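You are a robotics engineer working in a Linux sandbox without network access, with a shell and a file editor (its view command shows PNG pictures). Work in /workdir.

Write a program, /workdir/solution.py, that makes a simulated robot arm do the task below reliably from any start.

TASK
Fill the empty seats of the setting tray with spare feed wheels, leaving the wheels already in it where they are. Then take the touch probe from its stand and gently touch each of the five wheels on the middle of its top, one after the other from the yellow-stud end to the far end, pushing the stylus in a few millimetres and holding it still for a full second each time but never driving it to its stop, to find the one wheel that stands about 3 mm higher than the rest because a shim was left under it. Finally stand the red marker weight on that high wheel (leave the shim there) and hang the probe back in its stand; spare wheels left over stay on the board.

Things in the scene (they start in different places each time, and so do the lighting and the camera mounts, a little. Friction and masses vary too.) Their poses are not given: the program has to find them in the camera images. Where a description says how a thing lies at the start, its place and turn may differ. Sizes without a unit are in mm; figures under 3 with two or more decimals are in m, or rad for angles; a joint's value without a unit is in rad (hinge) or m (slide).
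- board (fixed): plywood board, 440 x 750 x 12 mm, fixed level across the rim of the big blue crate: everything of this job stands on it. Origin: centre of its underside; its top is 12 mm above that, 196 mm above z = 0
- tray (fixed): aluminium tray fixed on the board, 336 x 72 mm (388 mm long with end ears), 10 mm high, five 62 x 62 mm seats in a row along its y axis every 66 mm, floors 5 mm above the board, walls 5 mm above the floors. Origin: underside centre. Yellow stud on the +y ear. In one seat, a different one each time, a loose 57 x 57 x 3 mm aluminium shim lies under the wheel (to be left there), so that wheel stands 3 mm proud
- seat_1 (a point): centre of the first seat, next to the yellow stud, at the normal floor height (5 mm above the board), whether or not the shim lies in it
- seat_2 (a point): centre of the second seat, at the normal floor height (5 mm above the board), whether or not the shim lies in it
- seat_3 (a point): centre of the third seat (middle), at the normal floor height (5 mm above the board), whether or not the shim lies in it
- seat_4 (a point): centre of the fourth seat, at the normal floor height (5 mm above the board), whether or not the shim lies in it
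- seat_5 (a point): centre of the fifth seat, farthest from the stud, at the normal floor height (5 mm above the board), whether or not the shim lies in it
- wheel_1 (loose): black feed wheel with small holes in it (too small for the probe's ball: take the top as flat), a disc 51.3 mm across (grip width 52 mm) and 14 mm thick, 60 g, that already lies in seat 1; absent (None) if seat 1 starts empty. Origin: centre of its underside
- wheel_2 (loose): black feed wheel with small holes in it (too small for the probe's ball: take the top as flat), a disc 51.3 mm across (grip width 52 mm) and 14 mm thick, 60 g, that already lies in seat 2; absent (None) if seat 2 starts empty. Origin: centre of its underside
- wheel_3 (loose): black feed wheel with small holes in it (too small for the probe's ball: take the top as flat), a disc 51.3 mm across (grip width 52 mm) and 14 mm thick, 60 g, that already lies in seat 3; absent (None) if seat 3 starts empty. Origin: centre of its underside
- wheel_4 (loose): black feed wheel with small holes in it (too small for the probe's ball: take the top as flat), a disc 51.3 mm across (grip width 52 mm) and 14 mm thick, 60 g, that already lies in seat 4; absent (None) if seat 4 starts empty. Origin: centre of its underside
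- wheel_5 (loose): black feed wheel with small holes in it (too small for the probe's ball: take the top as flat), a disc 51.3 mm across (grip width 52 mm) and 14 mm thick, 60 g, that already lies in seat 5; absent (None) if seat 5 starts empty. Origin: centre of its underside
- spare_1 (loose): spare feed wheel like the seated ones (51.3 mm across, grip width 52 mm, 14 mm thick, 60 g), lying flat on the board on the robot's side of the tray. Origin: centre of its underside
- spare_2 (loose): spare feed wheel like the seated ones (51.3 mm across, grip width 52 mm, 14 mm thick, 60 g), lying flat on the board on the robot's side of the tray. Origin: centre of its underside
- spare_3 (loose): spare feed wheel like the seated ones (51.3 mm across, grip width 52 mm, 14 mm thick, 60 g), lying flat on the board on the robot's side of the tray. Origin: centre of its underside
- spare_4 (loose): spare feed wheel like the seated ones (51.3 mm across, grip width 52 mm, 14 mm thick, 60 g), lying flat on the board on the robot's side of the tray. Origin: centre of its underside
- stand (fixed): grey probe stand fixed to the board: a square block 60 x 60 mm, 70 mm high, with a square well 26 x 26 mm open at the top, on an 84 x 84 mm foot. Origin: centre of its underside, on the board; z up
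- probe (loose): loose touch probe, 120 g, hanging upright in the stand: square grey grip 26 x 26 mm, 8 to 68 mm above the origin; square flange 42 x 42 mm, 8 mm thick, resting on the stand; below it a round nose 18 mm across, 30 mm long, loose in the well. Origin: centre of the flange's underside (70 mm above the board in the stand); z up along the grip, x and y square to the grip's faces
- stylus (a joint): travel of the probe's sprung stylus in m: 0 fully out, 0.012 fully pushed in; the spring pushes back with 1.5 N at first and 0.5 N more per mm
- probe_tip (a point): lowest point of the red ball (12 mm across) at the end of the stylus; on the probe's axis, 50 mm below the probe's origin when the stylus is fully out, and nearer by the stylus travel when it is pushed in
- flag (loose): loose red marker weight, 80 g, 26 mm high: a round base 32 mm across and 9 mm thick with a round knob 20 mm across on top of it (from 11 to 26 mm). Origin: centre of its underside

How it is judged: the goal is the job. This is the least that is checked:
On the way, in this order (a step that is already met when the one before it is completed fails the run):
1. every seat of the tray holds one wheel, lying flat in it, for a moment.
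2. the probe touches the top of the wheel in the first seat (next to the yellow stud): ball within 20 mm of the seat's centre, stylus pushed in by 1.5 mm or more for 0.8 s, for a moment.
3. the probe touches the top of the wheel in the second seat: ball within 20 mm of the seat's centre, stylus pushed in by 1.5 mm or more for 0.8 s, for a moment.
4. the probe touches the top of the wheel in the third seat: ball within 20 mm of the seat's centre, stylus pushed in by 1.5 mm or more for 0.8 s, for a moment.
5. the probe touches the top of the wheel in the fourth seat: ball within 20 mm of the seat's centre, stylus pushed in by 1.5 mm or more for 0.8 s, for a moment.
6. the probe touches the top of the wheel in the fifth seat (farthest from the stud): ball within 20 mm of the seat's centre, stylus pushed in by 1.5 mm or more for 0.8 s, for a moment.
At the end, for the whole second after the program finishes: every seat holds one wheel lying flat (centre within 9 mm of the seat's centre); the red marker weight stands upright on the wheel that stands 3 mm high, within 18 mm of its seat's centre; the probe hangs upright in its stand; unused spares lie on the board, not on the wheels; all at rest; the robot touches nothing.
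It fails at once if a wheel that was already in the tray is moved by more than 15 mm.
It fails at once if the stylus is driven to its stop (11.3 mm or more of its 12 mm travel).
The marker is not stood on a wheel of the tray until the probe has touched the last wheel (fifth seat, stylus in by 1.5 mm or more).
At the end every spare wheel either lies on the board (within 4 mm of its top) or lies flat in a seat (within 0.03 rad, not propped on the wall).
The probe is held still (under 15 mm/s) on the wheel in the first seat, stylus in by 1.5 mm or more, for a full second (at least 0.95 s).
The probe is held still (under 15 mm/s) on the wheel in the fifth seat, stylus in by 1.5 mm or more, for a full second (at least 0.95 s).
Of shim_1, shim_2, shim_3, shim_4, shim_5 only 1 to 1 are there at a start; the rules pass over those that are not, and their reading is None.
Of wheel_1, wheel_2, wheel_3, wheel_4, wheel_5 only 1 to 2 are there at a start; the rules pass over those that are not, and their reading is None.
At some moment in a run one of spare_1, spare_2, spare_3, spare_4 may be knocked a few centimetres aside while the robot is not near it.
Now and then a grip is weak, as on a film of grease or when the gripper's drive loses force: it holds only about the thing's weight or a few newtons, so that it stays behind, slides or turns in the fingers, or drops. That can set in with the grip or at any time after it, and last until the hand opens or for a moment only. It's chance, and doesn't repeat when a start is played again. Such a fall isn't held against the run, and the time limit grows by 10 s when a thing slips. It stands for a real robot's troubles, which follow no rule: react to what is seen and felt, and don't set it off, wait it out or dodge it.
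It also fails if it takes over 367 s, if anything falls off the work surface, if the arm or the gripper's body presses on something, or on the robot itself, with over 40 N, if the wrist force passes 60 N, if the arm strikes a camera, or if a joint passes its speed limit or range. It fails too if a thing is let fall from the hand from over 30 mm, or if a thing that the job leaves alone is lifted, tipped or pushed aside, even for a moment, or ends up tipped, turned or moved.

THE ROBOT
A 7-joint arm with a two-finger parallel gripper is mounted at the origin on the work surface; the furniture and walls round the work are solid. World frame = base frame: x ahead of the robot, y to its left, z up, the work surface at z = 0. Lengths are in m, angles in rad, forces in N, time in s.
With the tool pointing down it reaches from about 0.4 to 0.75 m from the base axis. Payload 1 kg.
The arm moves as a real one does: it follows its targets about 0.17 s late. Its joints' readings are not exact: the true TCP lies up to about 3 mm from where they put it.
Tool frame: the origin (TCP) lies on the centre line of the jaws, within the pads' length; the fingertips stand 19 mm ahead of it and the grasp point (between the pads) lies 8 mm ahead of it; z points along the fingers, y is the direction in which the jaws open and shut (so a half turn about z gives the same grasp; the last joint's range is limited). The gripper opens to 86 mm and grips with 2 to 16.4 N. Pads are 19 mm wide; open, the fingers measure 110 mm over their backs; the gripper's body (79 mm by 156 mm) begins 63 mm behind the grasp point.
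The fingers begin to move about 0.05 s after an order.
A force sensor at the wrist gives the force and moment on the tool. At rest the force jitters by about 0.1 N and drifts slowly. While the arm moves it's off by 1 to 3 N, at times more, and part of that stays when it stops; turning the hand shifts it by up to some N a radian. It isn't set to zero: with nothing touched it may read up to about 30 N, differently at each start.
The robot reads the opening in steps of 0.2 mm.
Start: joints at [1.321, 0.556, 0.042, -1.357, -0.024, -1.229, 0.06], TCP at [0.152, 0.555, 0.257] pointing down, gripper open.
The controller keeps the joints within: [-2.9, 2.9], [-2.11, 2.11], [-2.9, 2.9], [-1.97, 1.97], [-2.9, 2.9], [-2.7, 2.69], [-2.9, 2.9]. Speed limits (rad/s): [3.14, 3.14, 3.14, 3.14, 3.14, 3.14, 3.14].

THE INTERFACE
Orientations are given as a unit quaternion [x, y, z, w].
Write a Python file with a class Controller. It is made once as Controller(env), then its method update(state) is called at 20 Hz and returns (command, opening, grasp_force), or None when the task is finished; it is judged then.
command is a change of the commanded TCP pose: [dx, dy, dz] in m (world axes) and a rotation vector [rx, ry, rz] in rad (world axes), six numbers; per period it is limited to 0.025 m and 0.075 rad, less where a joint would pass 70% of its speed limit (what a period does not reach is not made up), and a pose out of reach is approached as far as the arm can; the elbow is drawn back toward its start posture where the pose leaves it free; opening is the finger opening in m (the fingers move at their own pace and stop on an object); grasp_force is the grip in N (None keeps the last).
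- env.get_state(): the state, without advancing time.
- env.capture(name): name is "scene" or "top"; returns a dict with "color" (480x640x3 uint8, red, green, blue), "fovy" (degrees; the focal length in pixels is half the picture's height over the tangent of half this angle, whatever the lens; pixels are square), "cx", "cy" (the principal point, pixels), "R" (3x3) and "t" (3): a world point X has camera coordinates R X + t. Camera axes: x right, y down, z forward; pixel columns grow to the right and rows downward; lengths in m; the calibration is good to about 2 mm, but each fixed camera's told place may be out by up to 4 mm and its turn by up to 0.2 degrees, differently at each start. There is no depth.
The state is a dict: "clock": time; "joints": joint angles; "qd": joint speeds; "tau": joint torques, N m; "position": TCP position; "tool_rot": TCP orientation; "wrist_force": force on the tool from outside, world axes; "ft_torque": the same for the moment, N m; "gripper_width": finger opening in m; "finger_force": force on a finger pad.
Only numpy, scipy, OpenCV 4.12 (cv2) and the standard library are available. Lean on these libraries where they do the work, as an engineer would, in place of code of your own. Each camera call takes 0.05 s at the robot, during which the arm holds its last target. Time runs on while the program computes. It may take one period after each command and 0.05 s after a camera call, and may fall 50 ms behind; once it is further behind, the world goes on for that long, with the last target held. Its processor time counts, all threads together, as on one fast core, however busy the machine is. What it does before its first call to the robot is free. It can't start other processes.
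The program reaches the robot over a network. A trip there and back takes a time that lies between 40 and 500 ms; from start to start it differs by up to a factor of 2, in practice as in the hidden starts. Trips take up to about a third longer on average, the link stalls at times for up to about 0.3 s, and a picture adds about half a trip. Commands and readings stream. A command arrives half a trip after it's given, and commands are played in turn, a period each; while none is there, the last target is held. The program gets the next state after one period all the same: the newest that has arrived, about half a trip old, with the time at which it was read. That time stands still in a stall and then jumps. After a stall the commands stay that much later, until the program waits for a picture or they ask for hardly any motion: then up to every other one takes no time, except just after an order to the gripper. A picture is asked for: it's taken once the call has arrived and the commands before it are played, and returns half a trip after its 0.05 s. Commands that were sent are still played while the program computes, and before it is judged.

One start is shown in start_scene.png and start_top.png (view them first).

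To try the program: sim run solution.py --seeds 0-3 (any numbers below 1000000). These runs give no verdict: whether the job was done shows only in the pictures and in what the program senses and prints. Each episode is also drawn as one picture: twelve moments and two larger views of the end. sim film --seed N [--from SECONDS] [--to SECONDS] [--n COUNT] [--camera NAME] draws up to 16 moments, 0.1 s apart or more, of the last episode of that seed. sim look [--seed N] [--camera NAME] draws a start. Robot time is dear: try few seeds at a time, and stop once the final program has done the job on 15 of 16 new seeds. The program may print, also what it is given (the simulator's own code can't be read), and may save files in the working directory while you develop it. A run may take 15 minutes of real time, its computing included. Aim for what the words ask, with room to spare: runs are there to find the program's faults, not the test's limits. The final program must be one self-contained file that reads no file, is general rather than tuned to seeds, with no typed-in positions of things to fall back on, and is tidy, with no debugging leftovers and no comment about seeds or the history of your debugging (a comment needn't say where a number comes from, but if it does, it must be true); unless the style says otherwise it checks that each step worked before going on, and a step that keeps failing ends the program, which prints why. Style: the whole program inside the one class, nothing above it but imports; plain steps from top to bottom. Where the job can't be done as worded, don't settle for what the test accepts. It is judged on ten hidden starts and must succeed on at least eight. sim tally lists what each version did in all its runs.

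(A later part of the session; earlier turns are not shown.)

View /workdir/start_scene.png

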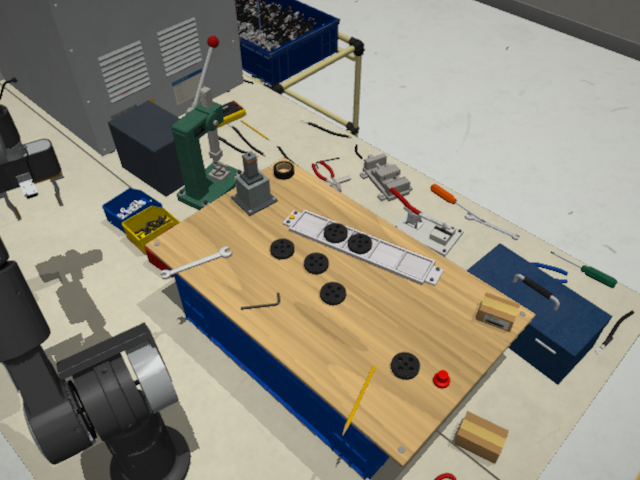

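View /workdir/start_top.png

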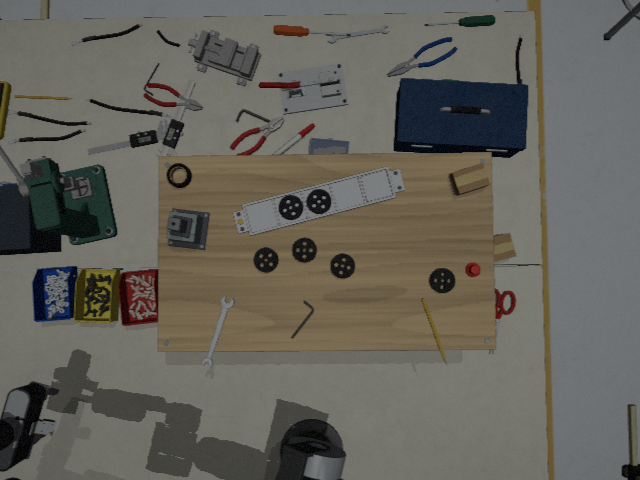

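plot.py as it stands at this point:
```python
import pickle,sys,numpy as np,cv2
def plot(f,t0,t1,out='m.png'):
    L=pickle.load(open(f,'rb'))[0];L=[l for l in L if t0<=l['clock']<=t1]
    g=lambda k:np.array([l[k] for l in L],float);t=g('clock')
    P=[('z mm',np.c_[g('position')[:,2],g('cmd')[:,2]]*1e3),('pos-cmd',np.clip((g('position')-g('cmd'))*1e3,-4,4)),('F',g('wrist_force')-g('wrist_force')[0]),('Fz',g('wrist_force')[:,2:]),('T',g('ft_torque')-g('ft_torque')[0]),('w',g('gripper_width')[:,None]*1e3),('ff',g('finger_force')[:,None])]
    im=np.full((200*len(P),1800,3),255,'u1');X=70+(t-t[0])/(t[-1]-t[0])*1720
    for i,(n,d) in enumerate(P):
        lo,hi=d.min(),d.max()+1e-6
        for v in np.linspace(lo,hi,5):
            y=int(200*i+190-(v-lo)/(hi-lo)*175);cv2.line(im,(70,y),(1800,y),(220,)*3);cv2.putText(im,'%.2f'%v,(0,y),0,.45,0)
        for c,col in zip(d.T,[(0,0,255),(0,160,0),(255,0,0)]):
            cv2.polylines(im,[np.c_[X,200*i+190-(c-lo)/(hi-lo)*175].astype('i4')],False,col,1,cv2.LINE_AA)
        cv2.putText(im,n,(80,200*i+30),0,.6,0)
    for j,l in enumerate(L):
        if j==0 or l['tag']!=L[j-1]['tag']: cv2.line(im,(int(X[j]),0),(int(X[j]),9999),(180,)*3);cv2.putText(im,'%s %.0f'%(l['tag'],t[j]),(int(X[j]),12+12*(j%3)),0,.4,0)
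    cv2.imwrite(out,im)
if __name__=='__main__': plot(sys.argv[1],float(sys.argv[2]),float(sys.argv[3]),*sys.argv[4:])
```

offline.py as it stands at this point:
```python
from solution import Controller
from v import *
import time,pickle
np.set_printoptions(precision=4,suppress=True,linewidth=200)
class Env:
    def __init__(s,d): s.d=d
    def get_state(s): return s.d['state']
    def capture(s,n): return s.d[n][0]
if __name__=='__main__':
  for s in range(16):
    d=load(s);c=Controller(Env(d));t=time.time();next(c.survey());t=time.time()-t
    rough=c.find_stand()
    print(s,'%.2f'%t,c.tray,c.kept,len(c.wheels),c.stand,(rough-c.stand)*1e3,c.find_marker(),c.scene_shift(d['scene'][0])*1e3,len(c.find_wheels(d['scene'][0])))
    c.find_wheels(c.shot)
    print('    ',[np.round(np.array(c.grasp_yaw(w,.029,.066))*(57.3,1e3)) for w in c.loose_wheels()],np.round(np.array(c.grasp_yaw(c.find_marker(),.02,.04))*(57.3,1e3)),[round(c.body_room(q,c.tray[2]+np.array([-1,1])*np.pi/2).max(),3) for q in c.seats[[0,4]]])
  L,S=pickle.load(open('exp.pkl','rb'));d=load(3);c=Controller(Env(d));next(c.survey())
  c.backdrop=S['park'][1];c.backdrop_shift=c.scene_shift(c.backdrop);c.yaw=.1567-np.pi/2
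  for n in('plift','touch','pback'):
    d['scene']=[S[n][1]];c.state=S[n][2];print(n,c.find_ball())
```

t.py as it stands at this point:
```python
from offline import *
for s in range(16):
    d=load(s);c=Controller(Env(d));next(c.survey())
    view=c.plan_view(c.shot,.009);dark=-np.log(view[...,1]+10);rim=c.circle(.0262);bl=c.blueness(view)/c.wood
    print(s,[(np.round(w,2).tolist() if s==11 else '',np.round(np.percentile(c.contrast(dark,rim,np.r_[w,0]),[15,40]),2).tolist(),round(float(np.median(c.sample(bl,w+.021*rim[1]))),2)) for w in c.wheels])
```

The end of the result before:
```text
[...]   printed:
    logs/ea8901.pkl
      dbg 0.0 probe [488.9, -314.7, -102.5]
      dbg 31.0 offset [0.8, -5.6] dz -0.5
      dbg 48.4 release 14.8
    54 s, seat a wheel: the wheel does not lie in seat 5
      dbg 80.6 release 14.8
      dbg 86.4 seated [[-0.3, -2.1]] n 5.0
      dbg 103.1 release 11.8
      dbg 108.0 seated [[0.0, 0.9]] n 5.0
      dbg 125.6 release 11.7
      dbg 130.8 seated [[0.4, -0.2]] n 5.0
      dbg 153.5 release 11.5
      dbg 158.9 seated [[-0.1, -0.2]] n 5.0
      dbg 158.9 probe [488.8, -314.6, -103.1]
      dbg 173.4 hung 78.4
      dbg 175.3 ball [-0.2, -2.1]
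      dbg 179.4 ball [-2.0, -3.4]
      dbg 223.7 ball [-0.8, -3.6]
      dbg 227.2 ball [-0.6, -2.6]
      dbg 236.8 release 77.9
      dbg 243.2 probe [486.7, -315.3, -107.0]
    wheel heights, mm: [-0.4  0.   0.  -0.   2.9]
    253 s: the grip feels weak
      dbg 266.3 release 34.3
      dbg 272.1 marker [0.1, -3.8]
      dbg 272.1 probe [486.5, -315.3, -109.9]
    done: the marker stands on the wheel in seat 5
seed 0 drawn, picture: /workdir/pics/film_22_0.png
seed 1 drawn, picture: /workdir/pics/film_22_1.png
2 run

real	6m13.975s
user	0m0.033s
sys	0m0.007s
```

```bash
cd /workdir; cat > ev.py <<'E'
import pickle,sys,numpy as np,collections
L=pickle.load(open(sys.argv[1],'rb'))[0]
T=collections.Counter()
for a,b in zip(L,L[1:]): T[a['tag']]+=b['clock']-a['clock']
print({k:round(v,1) for k,v in T.most_common()})
prev=None
for l in L:
    k=(l['open']==0,round(l['finger_force']/4),round(l['gripper_width']*500) if l['open']==0 else 0)
    if k!=prev and (k[0] or (prev and prev[0])): print('%.2f'%l['clock'],l['tag'],'ff %.2f w %.1f z %.1f'%(l['finger_force'],l['gripper_width']*1e3,l['position'][2]*1e3-215))
    prev=k
E
python3 ev.py logs/67fb87.pkl; python3 ev.py logs/ea8901.pkl; python3 plot.py logs/ea8901.pkl 30 88; python3 plot.py logs/ea8901.pkl 158 240 m2.png
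```

View /workdir/pics/film_22_1.png

View /workdir/m.png

View /workdir/m2.png

```text
{'lower': 68.3, 'hover': 56.6, 'look': 38.5, 'touch': 29.2, 'carry': 18.3, 'close': 10.3, 'release': 8.4, 'calibrate': 6.0, 'reach_down': 4.9, 'hang_probe': 4.8, 'take_probe': 4.6, 'set_down': 4.0, 'lift_probe': 3.2, 'feel_top': 1.6, 'survey': 0.8, 'grip': 0.6}
16.58 close ff 0.00 w 65.0 z 6.1
16.64 close ff 0.00 w 62.8 z 6.1
16.69 close ff 0.00 w 60.9 z 6.1
16.73 close ff 0.05 w 58.7 z 6.1
16.79 close ff 0.11 w 55.4 z 6.0
16.85 close ff 0.08 w 52.1 z 6.0
16.90 close ff 16.01 w 50.4 z 6.0
17.15 calibrate ff 16.00 w 50.4 z 6.0
25.49 close ff 0.00 w 67.5 z 6.2
25.55 close ff 0.00 w 64.1 z 6.2
25.59 close ff 0.00 w 61.5 z 6.2
25.64 close ff 0.00 w 58.6 z 6.2
25.70 close ff 0.00 w 55.1 z 6.2
25.74 close ff 0.08 w 52.4 z 6.2
25.80 close ff 16.00 w 50.2 z 6.2
26.05 calibrate ff 15.99 w 50.2 z 6.2
40.17 close ff 0.00 w 64.4 z 6.1
40.22 close ff 0.00 w 62.2 z 6.1
40.27 close ff 0.00 w 59.0 z 6.1
40.32 close ff 0.00 w 56.5 z 6.0
40.37 close ff 0.00 w 53.5 z 6.0
40.42 close ff 16.05 w 50.4 z 6.0
40.62 close ff 6.25 w 50.7 z 6.0
40.67 close ff 4.61 w 50.9 z 6.0
40.88 grip ff 4.41 w 50.9 z 6.0
41.83 close ff 0.00 w 64.4 z 5.6
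41.87 close ff 0.00 w 62.2 z 5.6
41.92 close ff 0.00 w 59.0 z 5.6
41.97 close ff 0.00 w 56.5 z 5.6
42.02 close ff 0.00 w 53.5 z 5.6
42.08 close ff 16.04 w 50.6 z 5.6
51.42 release ff 16.04 w 50.4 z 10.6
64.12 close ff 0.00 w 65.3 z 6.1
64.17 close ff 0.00 w 62.6 z 6.1
64.22 close ff 0.00 w 60.4 z 6.1
64.27 close ff 0.00 w 57.5 z 6.1
64.33 close ff 0.00 w 54.0 z 6.1
64.37 close ff 0.00 w 51.5 z 6.1
64.42 close ff 15.97 w 49.9 z 6.0
64.62 close ff 13.10 w 49.8 z 6.2
65.42 look ff 1.04 w 45.5 z 12.7
65.47 look ff 0.00 w 24.3 z 18.6
65.53 look ff 0.00 w 9.1 z 22.6
65.57 look ff 0.00 w 3.8 z 25.9
65.78 look ff 0.00 w 0.5 z 37.8
69.08 hover ff 0.00 w 0.5 z 175.7
77.23 close ff 0.00 w 65.8 z 6.1
77.28 close ff 0.00 w 64.2 z 6.1
77.33 close ff 0.00 w 61.1 z 6.1
77.39 close ff 0.00 w 57.5 z 6.1
77.43 close ff 0.00 w 55.3 z 6.1
77.49 close ff 0.00 w 51.5 z 6.0
77.53 close ff 12.03 w 49.8 z 6.0
77.58 close ff 15.98 w 49.6 z 6.0
87.09 release ff 16.12 w 49.6 z 11.0
99.94 close ff 0.00 w 64.7 z 6.3
99.98 close ff 0.00 w 62.6 z 6.3
100.05 close ff 0.00 w 59.0 z 6.2
100.09 close ff 0.00 w 56.5 z 6.2
100.15 close ff 0.00 w 53.1 z 6.2
100.20 close ff 2.96 w 50.1 z 6.2
100.24 close ff 15.97 w 49.6 z 6.2
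109.70 release ff 16.12 w 49.6 z 11.2
123.25 close ff 0.00 w 64.4 z 6.3
123.30 close ff 0.00 w 61.9 z 6.2
123.35 close ff 0.00 w 59.0 z 6.2
123.40 close ff 0.00 w 56.0 z 6.2
123.45 close ff 0.00 w 53.1 z 6.2
123.50 close ff 16.09 w 50.4 z 6.2
132.89 release ff 16.02 w 50.2 z 14.2
150.64 close ff 3.89 w 33.0 z 77.2
150.79 close ff 4.19 w 29.2 z 77.3
150.85 close ff 8.07 w 26.1 z 77.4
150.90 close ff 18.07 w 25.9 z 77.4
150.94 close ff 14.49 w 25.9 z 77.4
150.99 close ff 12.85 w 25.9 z 77.4
152.45 lift_probe ff 0.66 w 22.3 z 136.5
152.50 look ff 0.00 w 8.0 z 139.5
152.55 look ff 0.00 w 2.8 z 141.1
152.65 look ff 0.00 w 0.5 z 142.3
157.14 hover ff 0.00 w 0.5 z 176.1
169.91 close ff 3.95 w 33.0 z 77.2
170.07 close ff 4.37 w 28.9 z 77.3
170.12 close ff 8.86 w 26.2 z 77.4
170.16 close ff 18.10 w 25.9 z 77.4
170.51 lift_probe ff 17.97 w 25.9 z 77.4
229.53 release ff 17.58 w 25.9 z 77.4
244.08 close ff 0.00 w 33.4 z 11.5
244.13 close ff 0.00 w 30.5 z 11.5
244.19 close ff 0.00 w 27.2 z 11.5
244.24 close ff 0.00 w 24.0 z 11.5
244.29 close ff 0.31 w 21.0 z 11.5
244.33 close ff 16.01 w 19.6 z 11.4
255.34 release ff 16.09 w 19.6 z 33.4
{'lower': 78.7, 'hover': 50.9, 'look': 34.0, 'touch': 31.5, 'carry': 22.6, 'close': 10.8, 'release': 10.6, 'calibrate': 6.3, 'set_down': 6.1, 'hang_probe': 5.9, 'reach_down': 4.5, 'feel_top': 3.8, 'take_probe': 2.2, 'lift_probe': 1.8, 'seat_wheel': 1.1, 'grip': 0.7, 'survey': 0.7}
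16.90 close ff 0.00 w 69.2 z 6.1
16.95 close ff 0.00 w 66.3 z 6.1
17.00 close ff 0.00 w 63.3 z 6.0
17.05 close ff 0.00 w 60.3 z 6.0
17.10 close ff 0.06 w 57.3 z 6.0
17.15 close ff 0.09 w 54.2 z 5.9
17.20 close ff 0.08 w 51.2 z 5.9
17.25 close ff 16.00 w 50.1 z 5.9
17.55 calibrate ff 16.00 w 50.1 z 5.9
25.69 close ff 0.00 w 69.7 z 6.1
25.74 close ff 0.00 w 66.7 z 6.1
25.80 close ff 0.00 w 63.3 z 6.2
25.84 close ff 0.08 w 60.8 z 6.2
25.89 close ff 0.06 w 57.8 z 6.2
25.95 close ff 0.06 w 54.2 z 6.2
25.99 close ff 0.05 w 51.8 z 6.2
26.05 close ff 16.00 w 50.4 z 6.2
26.20 close ff 8.97 w 50.6 z 6.2
26.25 close ff 4.92 w 50.9 z 6.2
26.50 calibrate ff 4.53 w 50.9 z 6.2
39.85 close ff 0.00 w 65.9 z 6.3
39.99 close ff 0.00 w 63.7 z 6.3
40.04 close ff 0.00 w 61.1 z 6.3
40.08 close ff 0.00 w 58.7 z 6.3
40.13 close ff 0.00 w 55.7 z 6.3
40.18 close ff 0.00 w 54.3 z 6.3
40.23 close ff 0.00 w 52.4 z 6.3
40.27 close ff 16.01 w 50.2 z 6.3
49.38 release ff 16.12 w 50.2 z 14.2
72.83 close ff 0.00 w 65.9 z 14.3
72.92 close ff 0.00 w 64.2 z 14.3
72.97 close ff 0.00 w 61.5 z 14.3
73.03 close ff 0.00 w 58.7 z 14.3
73.08 close ff 0.00 w 55.3 z 14.3
73.12 close ff 0.00 w 52.8 z 14.3
73.18 close ff 16.01 w 50.4 z 14.3
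81.53 release ff 16.02 w 50.4 z 14.2
94.06 close ff 0.00 w 65.9 z 6.3
94.16 close ff 0.00 w 63.7 z 6.3
94.21 close ff 0.00 w 61.1 z 6.3
94.25 close ff 0.00 w 58.7 z 6.3
94.29 close ff 0.00 w 56.0 z 6.3
94.33 close ff 0.00 w 53.5 z 6.3
94.41 close ff 16.00 w 50.2 z 6.3
103.90 release ff 16.03 w 50.2 z 11.2
116.22 close ff 0.00 w 65.9 z 6.2
116.32 close ff 0.00 w 64.2 z 6.2
116.37 close ff 0.00 w 61.5 z 6.2
116.42 close ff 0.00 w 58.2 z 6.2
116.47 close ff 0.00 w 55.3 z 6.2
116.51 close ff 0.00 w 53.1 z 6.2
116.58 close ff 16.01 w 50.2 z 6.2
126.42 release ff 16.00 w 50.1 z 11.1
140.65 close ff 0.00 w 65.9 z 6.1
140.74 close ff 0.00 w 65.0 z 6.1
140.79 close ff 0.00 w 62.6 z 6.1
140.84 close ff 0.00 w 59.8 z 6.1
140.88 close ff 0.00 w 57.5 z 6.1
140.94 close ff 0.00 w 54.0 z 6.0
140.99 close ff 2.20 w 51.0 z 6.0
141.04 close ff 15.98 w 50.2 z 6.0
154.40 release ff 16.14 w 50.2 z 11.0
172.86 close ff 3.89 w 33.0 z 77.3
173.06 close ff 3.81 w 30.8 z 77.3
173.10 close ff 3.97 w 28.6 z 77.4
173.16 close ff 17.90 w 25.9 z 77.4
237.57 release ff 17.72 w 25.9 z 77.4
252.36 close ff 0.00 w 40.0 z 11.5
252.40 close ff 0.00 w 38.6 z 11.5
252.46 close ff 0.00 w 35.8 z 11.4
252.52 close ff 0.00 w 32.7 z 11.4
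252.56 close ff 0.00 w 30.1 z 11.3
252.61 close ff 0.00 w 27.2 z 11.3
252.67 close ff 0.00 w 23.7 z 11.3
252.72 close ff 0.08 w 20.7 z 11.3
252.75 close ff 16.01 w 19.6 z 11.3
252.92 close ff 11.96 w 19.6 z 11.3
252.95 close ff 6.91 w 19.8 z 11.3
253.02 close ff 5.86 w 19.9 z 11.3
253.21 grip ff 5.80 w 19.9 z 11.3
254.35 close ff 0.00 w 38.6 z 11.8
254.41 close ff 0.00 w 35.8 z 11.8
254.47 close ff 0.00 w 32.7 z 11.8
254.52 close ff 0.00 w 29.7 z 11.8
254.57 close ff 0.00 w 26.7 z 11.8
254.59 close ff 0.00 w 25.0 z 11.8
254.66 close ff 0.00 w 21.0 z 11.8
254.71 close ff 15.99 w 19.6 z 11.8
267.11 release ff 16.07 w 19.6 z 33.7
```

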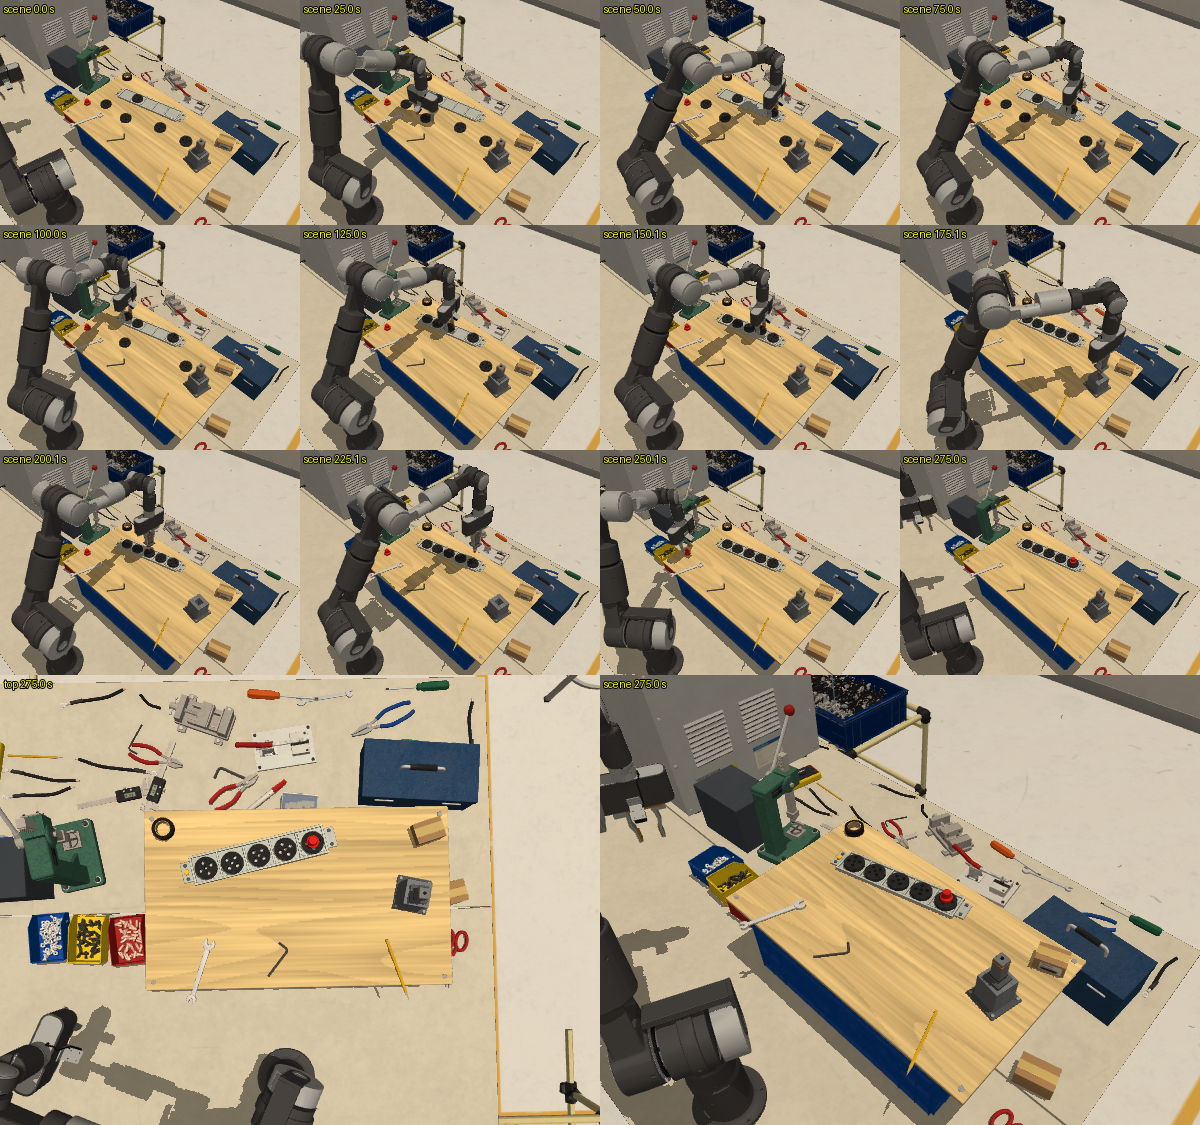

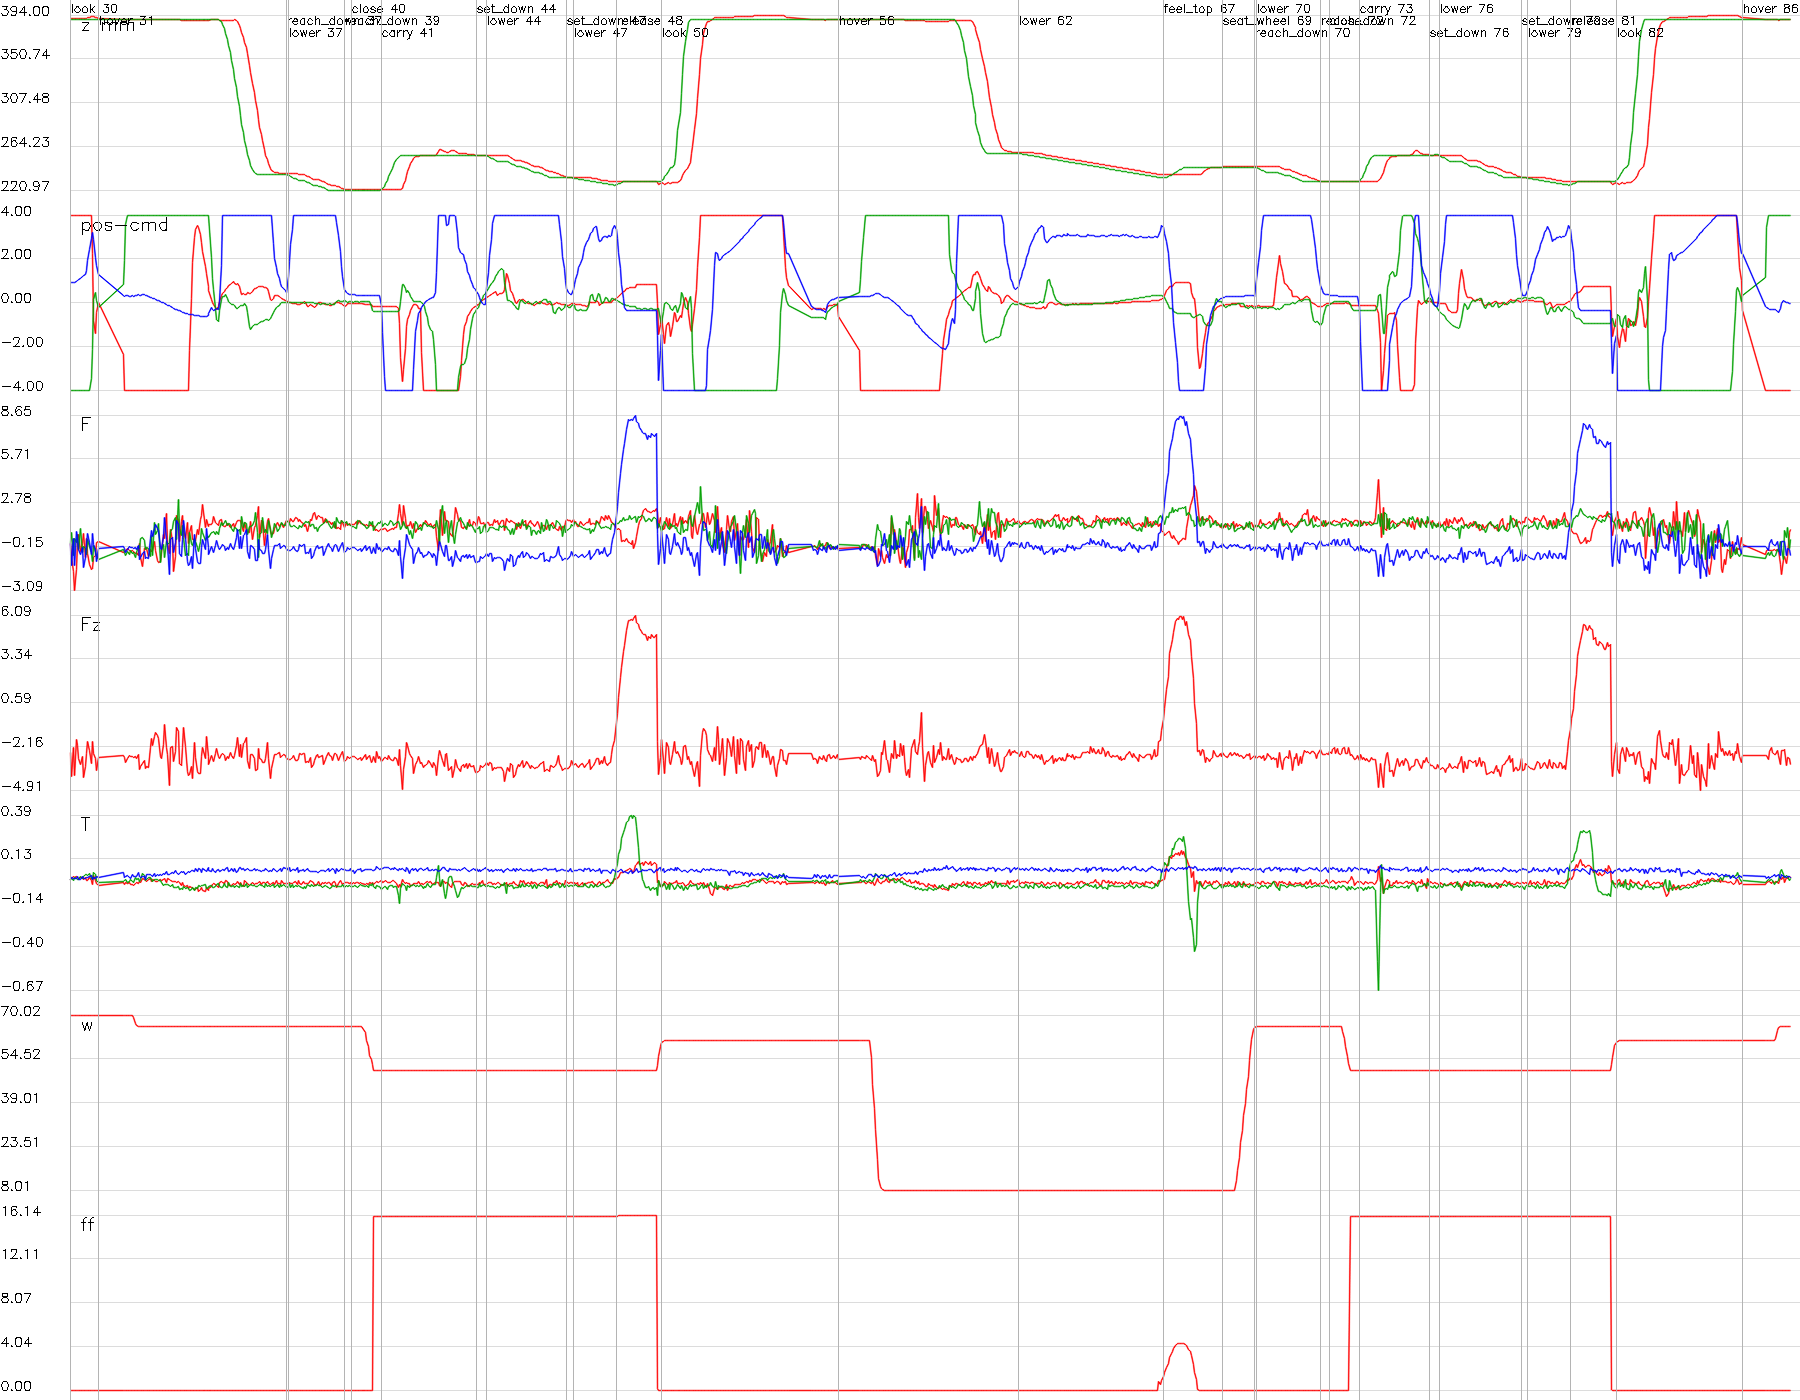

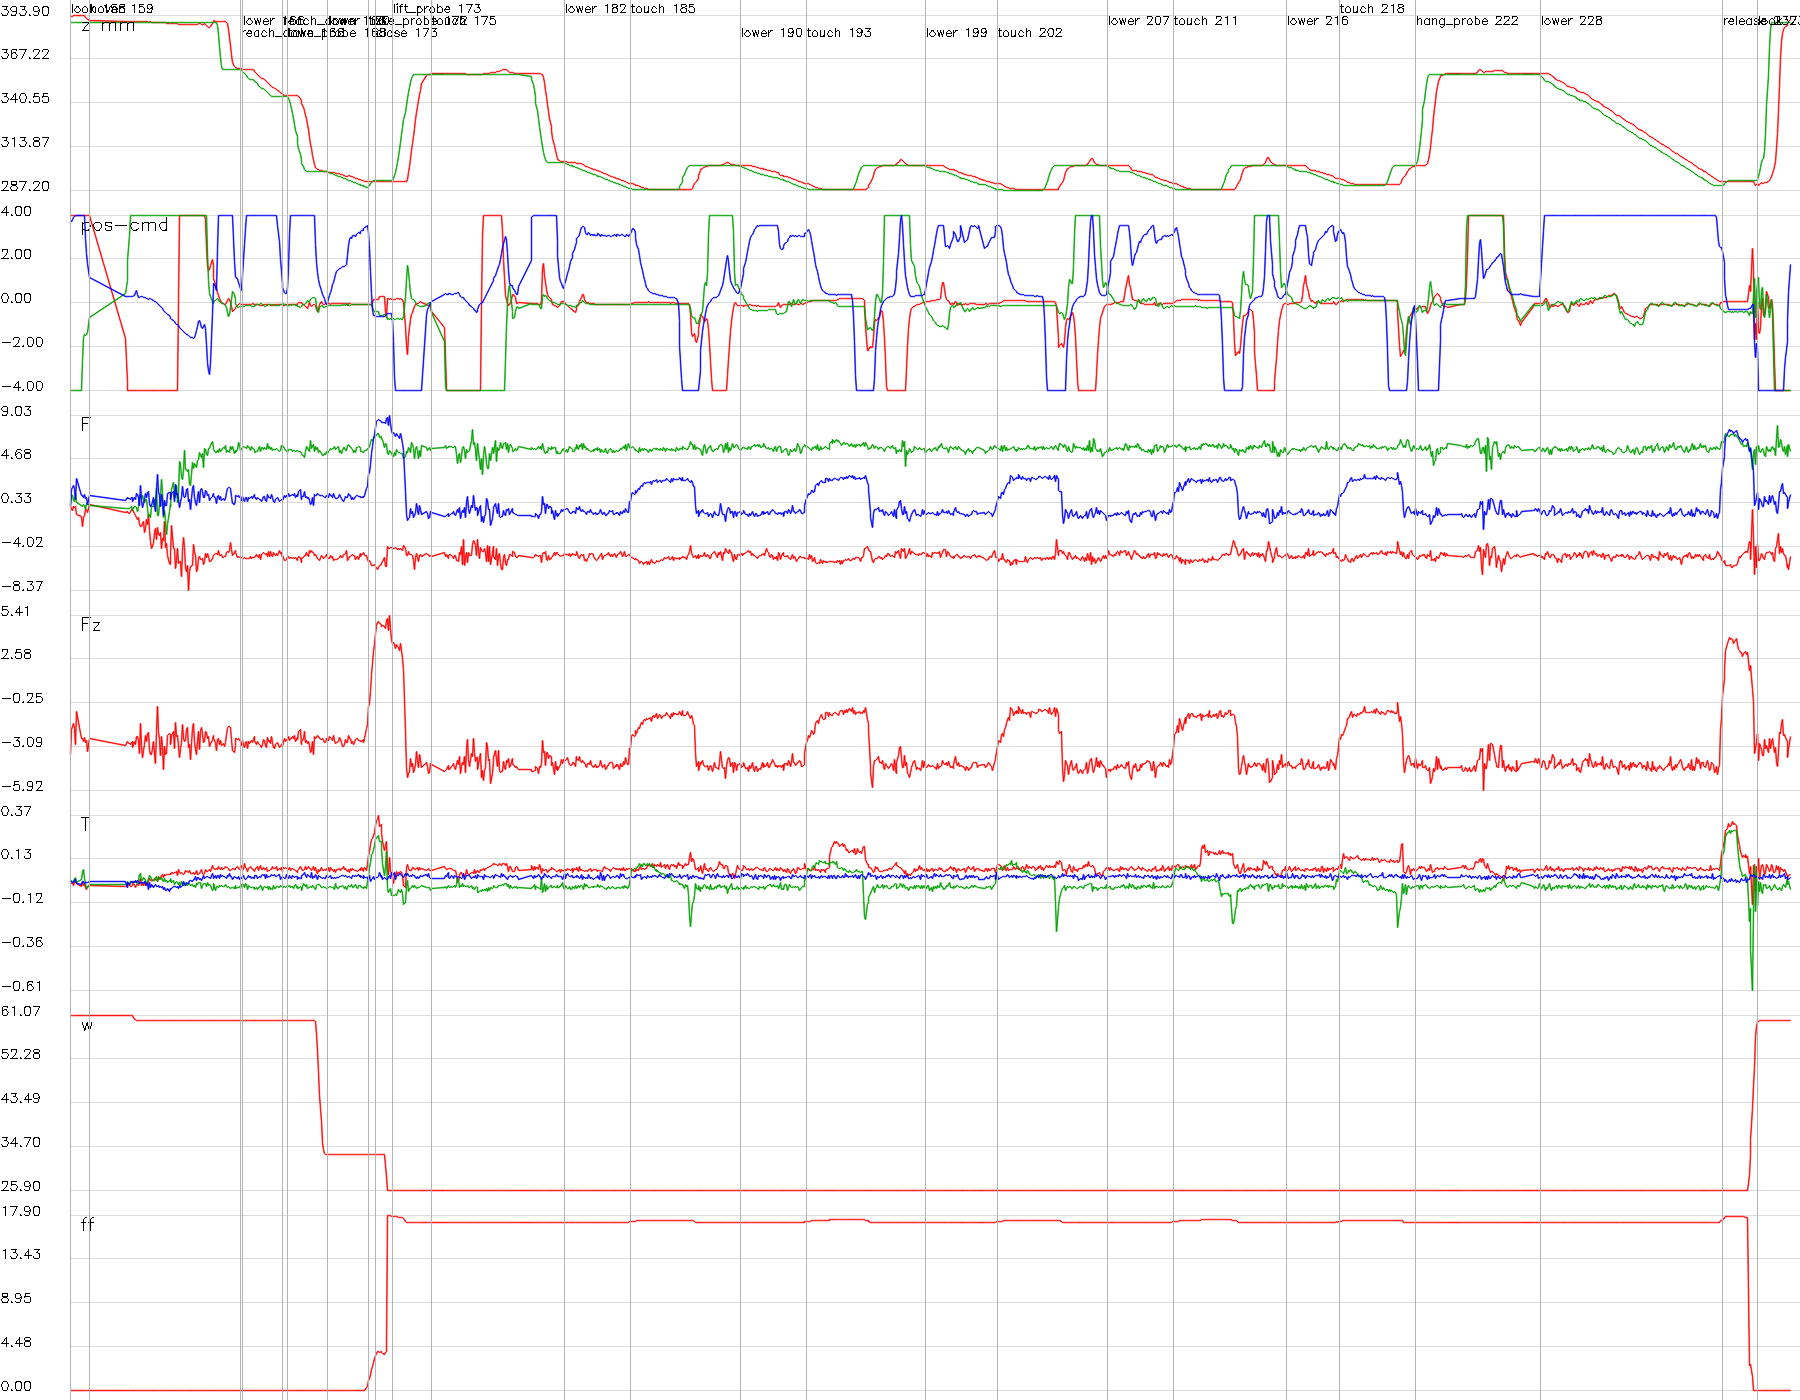

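```bash
cd /workdir; cat > t.py <<'E'
from offline import *
import sys
for f in sys.argv[1:]:
    L,S=pickle.load(open(f,'rb'));d={'state':L[0],'top':[S[0][1]]};c=Controller(Env(d));next(c.survey())
    for n,sh,st in S:
        if n=='top':
            w=c.find_wheels(sh);print('%.0f'%st['clock'],[np.round((c.nearest(q,w)-q)@c.turn(c.tray[2])*1e3,1).tolist() if c.gap(q,w)<.03 else None for q in c.seats],[np.round(x*1e3).astype(int).tolist() for x in w if c.gap(x,c.seats)>.03])
E
python3 t.py logs/ea8901.pkl logs/67fb87.pkl; python3 -c "
import pickle,numpy as np
L=pickle.load(open('logs/67fb87.pkl','rb'))[0]
for l in L:
  t=l['clock']
  if 64.3<t<65.6 or 150.8<t<152.6 or 170.1<t<171.5: print('%.2f ff %.2f w %.1f z %.1f Fz %.1f'%(t,l['finger_force'],l['gripper_width']*1e3,l['position'][2]*1e3-215,l['wrist_force'][2]))
L=pickle.load(open('logs/ea8901.pkl','rb'))[0]
for l in L:
  t=l['clock']
  if 49.2<t<50.6: print('%.2f w %.1f'%(t,l['gripper_width']*1e3),np.round(l['position']*1e3,1),l['wrist_force'].round(1))
"
```

```text
0 [None, [-1.7, 2.4], None, None, None] [[443, 215], [446, 75], [516, -84], [535, -220]]
31 [None, [-1.7, 2.2], None, None, None] [[443, 215], [447, 80], [516, -84], [536, -220]]
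54 [None, [-1.8, 2.3], None, None, [-5.2, 5.5]] [[443, 215], [447, 80], [536, -220]]
56 [None, [-1.8, 2.4], None, None, [-5.1, 5.4]] [[443, 215], [447, 80], [535, -220]]
86 [None, [-1.7, 2.5], None, None, [-0.3, -2.1]] [[443, 215], [447, 80], [535, -220]]
108 [[0.0, 0.9], [-1.8, 2.3], None, None, [-0.4, -2.2]] [[447, 80], [535, -220]]
131 [[-0.1, 0.8], [-1.8, 2.3], [0.4, -0.2], None, [-0.4, -2.0]] [[535, -220]]
159 [[-0.0, 0.9], [-1.8, 2.5], [0.4, -0.2], [-0.1, -0.2], [-0.4, -2.2]] []
243 [[-1.9, 0.7], [-4.8, 1.5], [-2.2, 0.1], [-2.9, -0.1], [-3.6, -2.2]] []
272 [[-1.9, 0.4], [-4.8, 1.5], [-2.1, 0.1], [-3.0, 0.0], [-3.4, -2.5]] []
0 [None, None, [-1.4, 0.3], None, None] [[387, -192], [434, -27], [473, -162], [509, 57]]
31 [None, None, [-1.5, 0.3], None, None] [[387, -192], [434, -27], [479, -161], [509, 57]]
56 [None, None, [-1.6, 0.2], [0.9, -0.6], None] [[387, -192], [395, -31], [509, 57]]
69 [None, None, [-1.6, 0.2], [0.8, -0.6], None] [[387, -192], [395, -31], [505, 57]]
92 [[0.8, -0.1], None, [-1.5, 0.2], [0.9, -0.6], None] [[387, -192], [395, -31]]
115 [[0.8, -0.1], None, [-1.6, 0.2], [0.9, -0.5], [0.4, -1.0]] [[395, -31]]
137 [[0.8, -0.2], [1.6, -0.7], [-1.5, 0.2], [0.9, -0.5], [0.4, -1.0]] []
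157 [[0.8, -0.1], [1.7, -0.7], [-1.6, 0.2], [0.9, -0.6], [0.4, -1.0]] []
235 [[-0.6, -0.6], [-1.2, -1.9], [-4.4, -0.3], [-1.2, -0.5], [-1.9, -1.7]] []
260 [[-0.6, -0.7], [-0.9, -1.9], [-4.4, -0.3], [-1.3, -0.5], [-1.9, -1.7]] []
64.33 ff 0.00 w 54.0 z 6.1 Fz -11.2
64.37 ff 0.00 w 51.5 z 6.1 Fz -11.2
64.42 ff 15.97 w 49.9 z 6.0 Fz -11.2
64.46 ff 15.96 w 49.9 z 6.0 Fz -10.9
64.53 ff 15.97 w 49.9 z 6.0 Fz -11.0
64.58 ff 15.97 w 49.9 z 6.0 Fz -10.8
64.62 ff 13.10 w 49.8 z 6.2 Fz -10.2
64.67 ff 12.40 w 49.8 z 6.2 Fz -9.7
64.72 ff 12.31 w 49.8 z 6.2 Fz -9.4
64.77 ff 12.30 w 49.8 z 6.2 Fz -9.4
64.82 ff 12.30 w 49.8 z 6.2 Fz -9.5
64.88 ff 12.30 w 49.8 z 6.2 Fz -9.3
64.92 ff 12.30 w 49.8 z 6.2 Fz -9.7
64.97 ff 12.30 w 49.8 z 6.2 Fz -9.3
65.03 ff 12.30 w 49.8 z 6.2 Fz -9.1
65.07 ff 12.31 w 49.8 z 6.2 Fz -9.0
65.12 ff 12.30 w 49.8 z 6.2 Fz -9.0
65.17 ff 12.30 w 49.8 z 6.2 Fz -8.9
65.22 ff 12.28 w 49.8 z 6.2 Fz -9.8
65.26 ff 12.30 w 49.8 z 6.2 Fz -9.8
65.32 ff 12.29 w 49.8 z 6.4 Fz -11.0
65.37 ff 12.28 w 49.5 z 8.4 Fz -12.2
65.42 ff 1.04 w 45.5 z 12.7 Fz -11.4
65.47 ff 0.00 w 24.3 z 18.6 Fz -10.7
65.53 ff 0.00 w 9.1 z 22.6 Fz -10.9
65.57 ff 0.00 w 3.8 z 25.9 Fz -10.5
65.57 ff 0.00 w 3.8 z 25.9 Fz -10.5
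65.57 ff 0.00 w 3.8 z 25.9 Fz -10.5
65.57 ff 0.00 w 3.8 z 25.9 Fz -10.5
150.85 ff 8.07 w 26.1 z 77.4 Fz -3.2
150.90 ff 18.07 w 25.9 z 77.4 Fz -3.8
150.94 ff 14.49 w 25.9 z 77.4 Fz -3.6
150.99 ff 12.85 w 25.9 z 77.4 Fz -2.9
151.03 ff 12.39 w 25.9 z 77.4 Fz -3.4
151.09 ff 12.24 w 25.9 z 77.4 Fz -3.0
151.14 ff 12.21 w 25.9 z 77.4 Fz -3.0
151.20 ff 12.20 w 25.9 z 77.4 Fz -3.0
151.23 ff 12.21 w 25.9 z 77.4 Fz -3.0
151.30 ff 12.19 w 25.9 z 77.4 Fz -2.9
151.35 ff 12.21 w 25.9 z 77.4 Fz -2.7
151.40 ff 12.20 w 25.9 z 77.4 Fz -2.8
151.45 ff 12.21 w 25.9 z 77.4 Fz -2.6
151.49 ff 12.20 w 25.9 z 77.4 Fz -2.6
151.55 ff 11.92 w 25.9 z 77.4 Fz -4.3
151.59 ff 11.75 w 25.9 z 77.4 Fz -5.4
151.64 ff 11.32 w 25.9 z 77.4 Fz -7.4
151.69 ff 11.21 w 25.9 z 77.5 Fz -11.5
151.74 ff 11.96 w 25.9 z 77.9 Fz -12.5
151.79 ff 12.17 w 25.9 z 80.2 Fz -12.7
151.83 ff 12.19 w 25.9 z 83.6 Fz -12.2
151.89 ff 12.19 w 25.9 z 89.1 Fz -11.7
151.95 ff 12.19 w 25.9 z 94.6 Fz -13.0
151.99 ff 12.19 w 25.9 z 98.4 Fz -12.6
152.04 ff 12.19 w 25.9 z 103.1 Fz -12.7
152.09 ff 12.19 w 25.9 z 107.9 Fz -12.3
152.15 ff 12.19 w 25.9 z 113.4 Fz -12.9
152.18 ff 12.19 w 25.9 z 116.4 Fz -12.9
152.25 ff 12.19 w 25.9 z 122.3 Fz -12.6
152.30 ff 12.19 w 25.9 z 126.4 Fz -12.7
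152.35 ff 12.19 w 25.9 z 130.2 Fz -12.4
152.39 ff 12.19 w 25.7 z 133.0 Fz -12.9
152.45 ff 0.66 w 22.3 z 136.5 Fz -10.3
152.50 ff 0.00 w 8.0 z 139.5 Fz -11.4
152.55 ff 0.00 w 2.8 z 141.1 Fz -11.3
152.59 ff 0.00 w 1.1 z 141.8 Fz -11.6
170.12 ff 8.86 w 26.2 z 77.4 Fz -2.3
170.16 ff 18.10 w 25.9 z 77.4 Fz -3.2
170.20 ff 18.01 w 25.9 z 77.4 Fz -3.5
170.27 ff 18.03 w 25.9 z 77.4 Fz -3.5
170.32 ff 18.05 w 25.9 z 77.4 Fz -3.0
170.36 ff 18.04 w 25.9 z 77.4 Fz -3.1
170.41 ff 18.05 w 25.9 z 77.4 Fz -2.8
170.46 ff 18.04 w 25.9 z 77.4 Fz -2.8
170.51 ff 17.97 w 25.9 z 77.4 Fz -3.9
170.56 ff 17.91 w 25.9 z 77.4 Fz -4.7
170.61 ff 17.90 w 25.9 z 77.4 Fz -4.6
170.67 ff 17.89 w 25.9 z 77.4 Fz -4.8
170.71 ff 17.89 w 25.9 z 77.4 Fz -4.6
170.76 ff 17.88 w 25.9 z 77.4 Fz -4.8
170.81 ff 17.84 w 25.9 z 77.4 Fz -5.3
170.86 ff 17.72 w 25.9 z 77.4 Fz -6.9
170.92 ff 17.39 w 25.9 z 77.4 Fz -8.2
170.96 ff 17.23 w 25.9 z 77.5 Fz -11.8
171.02 ff 16.98 w 25.9 z 78.3 Fz -14.6
171.06 ff 17.02 w 25.9 z 80.6 Fz -14.4
171.11 ff 17.03 w 25.9 z 84.7 Fz -13.5
171.17 ff 17.03 w 25.9 z 90.1 Fz -12.3
171.21 ff 17.03 w 25.9 z 93.9 Fz -12.0
171.26 ff 17.03 w 25.9 z 98.5 Fz -12.4
171.31 ff 17.03 w 25.9 z 103.2 Fz -12.6
171.37 ff 17.03 w 25.9 z 108.7 Fz -13.4
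171.42 ff 17.03 w 25.9 z 113.4 Fz -13.4
171.46 ff 17.03 w 25.9 z 117.2 Fz -12.7
49.24 w 50.2 [624.4 -76.4 229.2] [ 2.2 -4.4  5.2]
49.28 w 50.2 [624.4 -76.5 229.2] [ 2.4 -4.3  5.1]
49.33 w 50.2 [624.4 -76.5 229.2] [ 2.8 -4.3  4.9]
49.38 w 50.2 [624.4 -76.4 229.2] [ 2.9 -4.4  4.9]
49.43 w 50.2 [624.4 -76.4 229.2] [ 3.1 -4.8  4.9]
49.48 w 50.2 [624.4 -76.5 229.2] [ 2.9 -4.7  4.5]
49.52 w 50.2 [624.4 -76.5 229.2] [ 2.9 -4.5  4.7]
49.59 w 50.2 [624.4 -76.4 229.2] [ 2.9 -4.6  4.6]
49.64 w 50.2 [624.4 -76.4 229.2] [ 2.8 -4.7  4.9]
49.68 w 50.2 [624.4 -76.5 229.2] [ 3.  -4.5  4.7]
49.73 w 50.2 [624.4 -76.5 229.2] [ 2.9 -4.5  4.7]
49.78 w 50.2 [624.4 -76.5 229.2] [ 3.1 -4.6  4.8]
49.83 w 52.1 [623.5 -76.4 228. ] [ 2.9 -5.2 -1.8]
49.88 w 55.4 [622.2 -76.4 226. ] [ 1.8 -4.9 -4. ]
49.93 w 58.9 [622.6 -76.9 227.4] [ 2.5 -5.1 -2.9]
49.98 w 60.3 [623.  -77.1 228.6] [ 2.  -5.4 -1.7]
50.04 w 60.8 [622.2 -76.6 227. ] [ 1.7 -5.  -3.1]
50.08 w 60.9 [621.7 -76.2 226.3] [ 1.8 -4.8 -3.9]
50.14 w 60.9 [622.6 -76.2 227.8] [ 2.5 -5.  -1.9]
50.19 w 60.9 [622.7 -76.3 228.2] [ 1.9 -5.2 -2.2]
50.23 w 61.1 [622.5 -76.3 227.4] [ 2.5 -5.3 -3.1]
50.27 w 61.1 [622.1 -76.4 227. ] [ 1.8 -4.8 -3.3]
50.33 w 61.1 [622.5 -76.5 227.9] [ 2.  -5.  -2.7]
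50.39 w 61.1 [623.2 -76.3 228.4] [ 2.8 -5.  -1.9]
50.44 w 61.1 [623.1 -76.3 228.1] [ 2.  -5.2 -2.5]
50.48 w 61.1 [622.7 -76.4 228.2] [ 2.1 -5.2 -2.6]
50.52 w 61.1 [622.7 -76.6 228.7] [ 1.9 -5.4 -2.5]
50.59 w 61.1 [623.  -76.2 230.2] [ 2.6 -5.6 -3. ]
```

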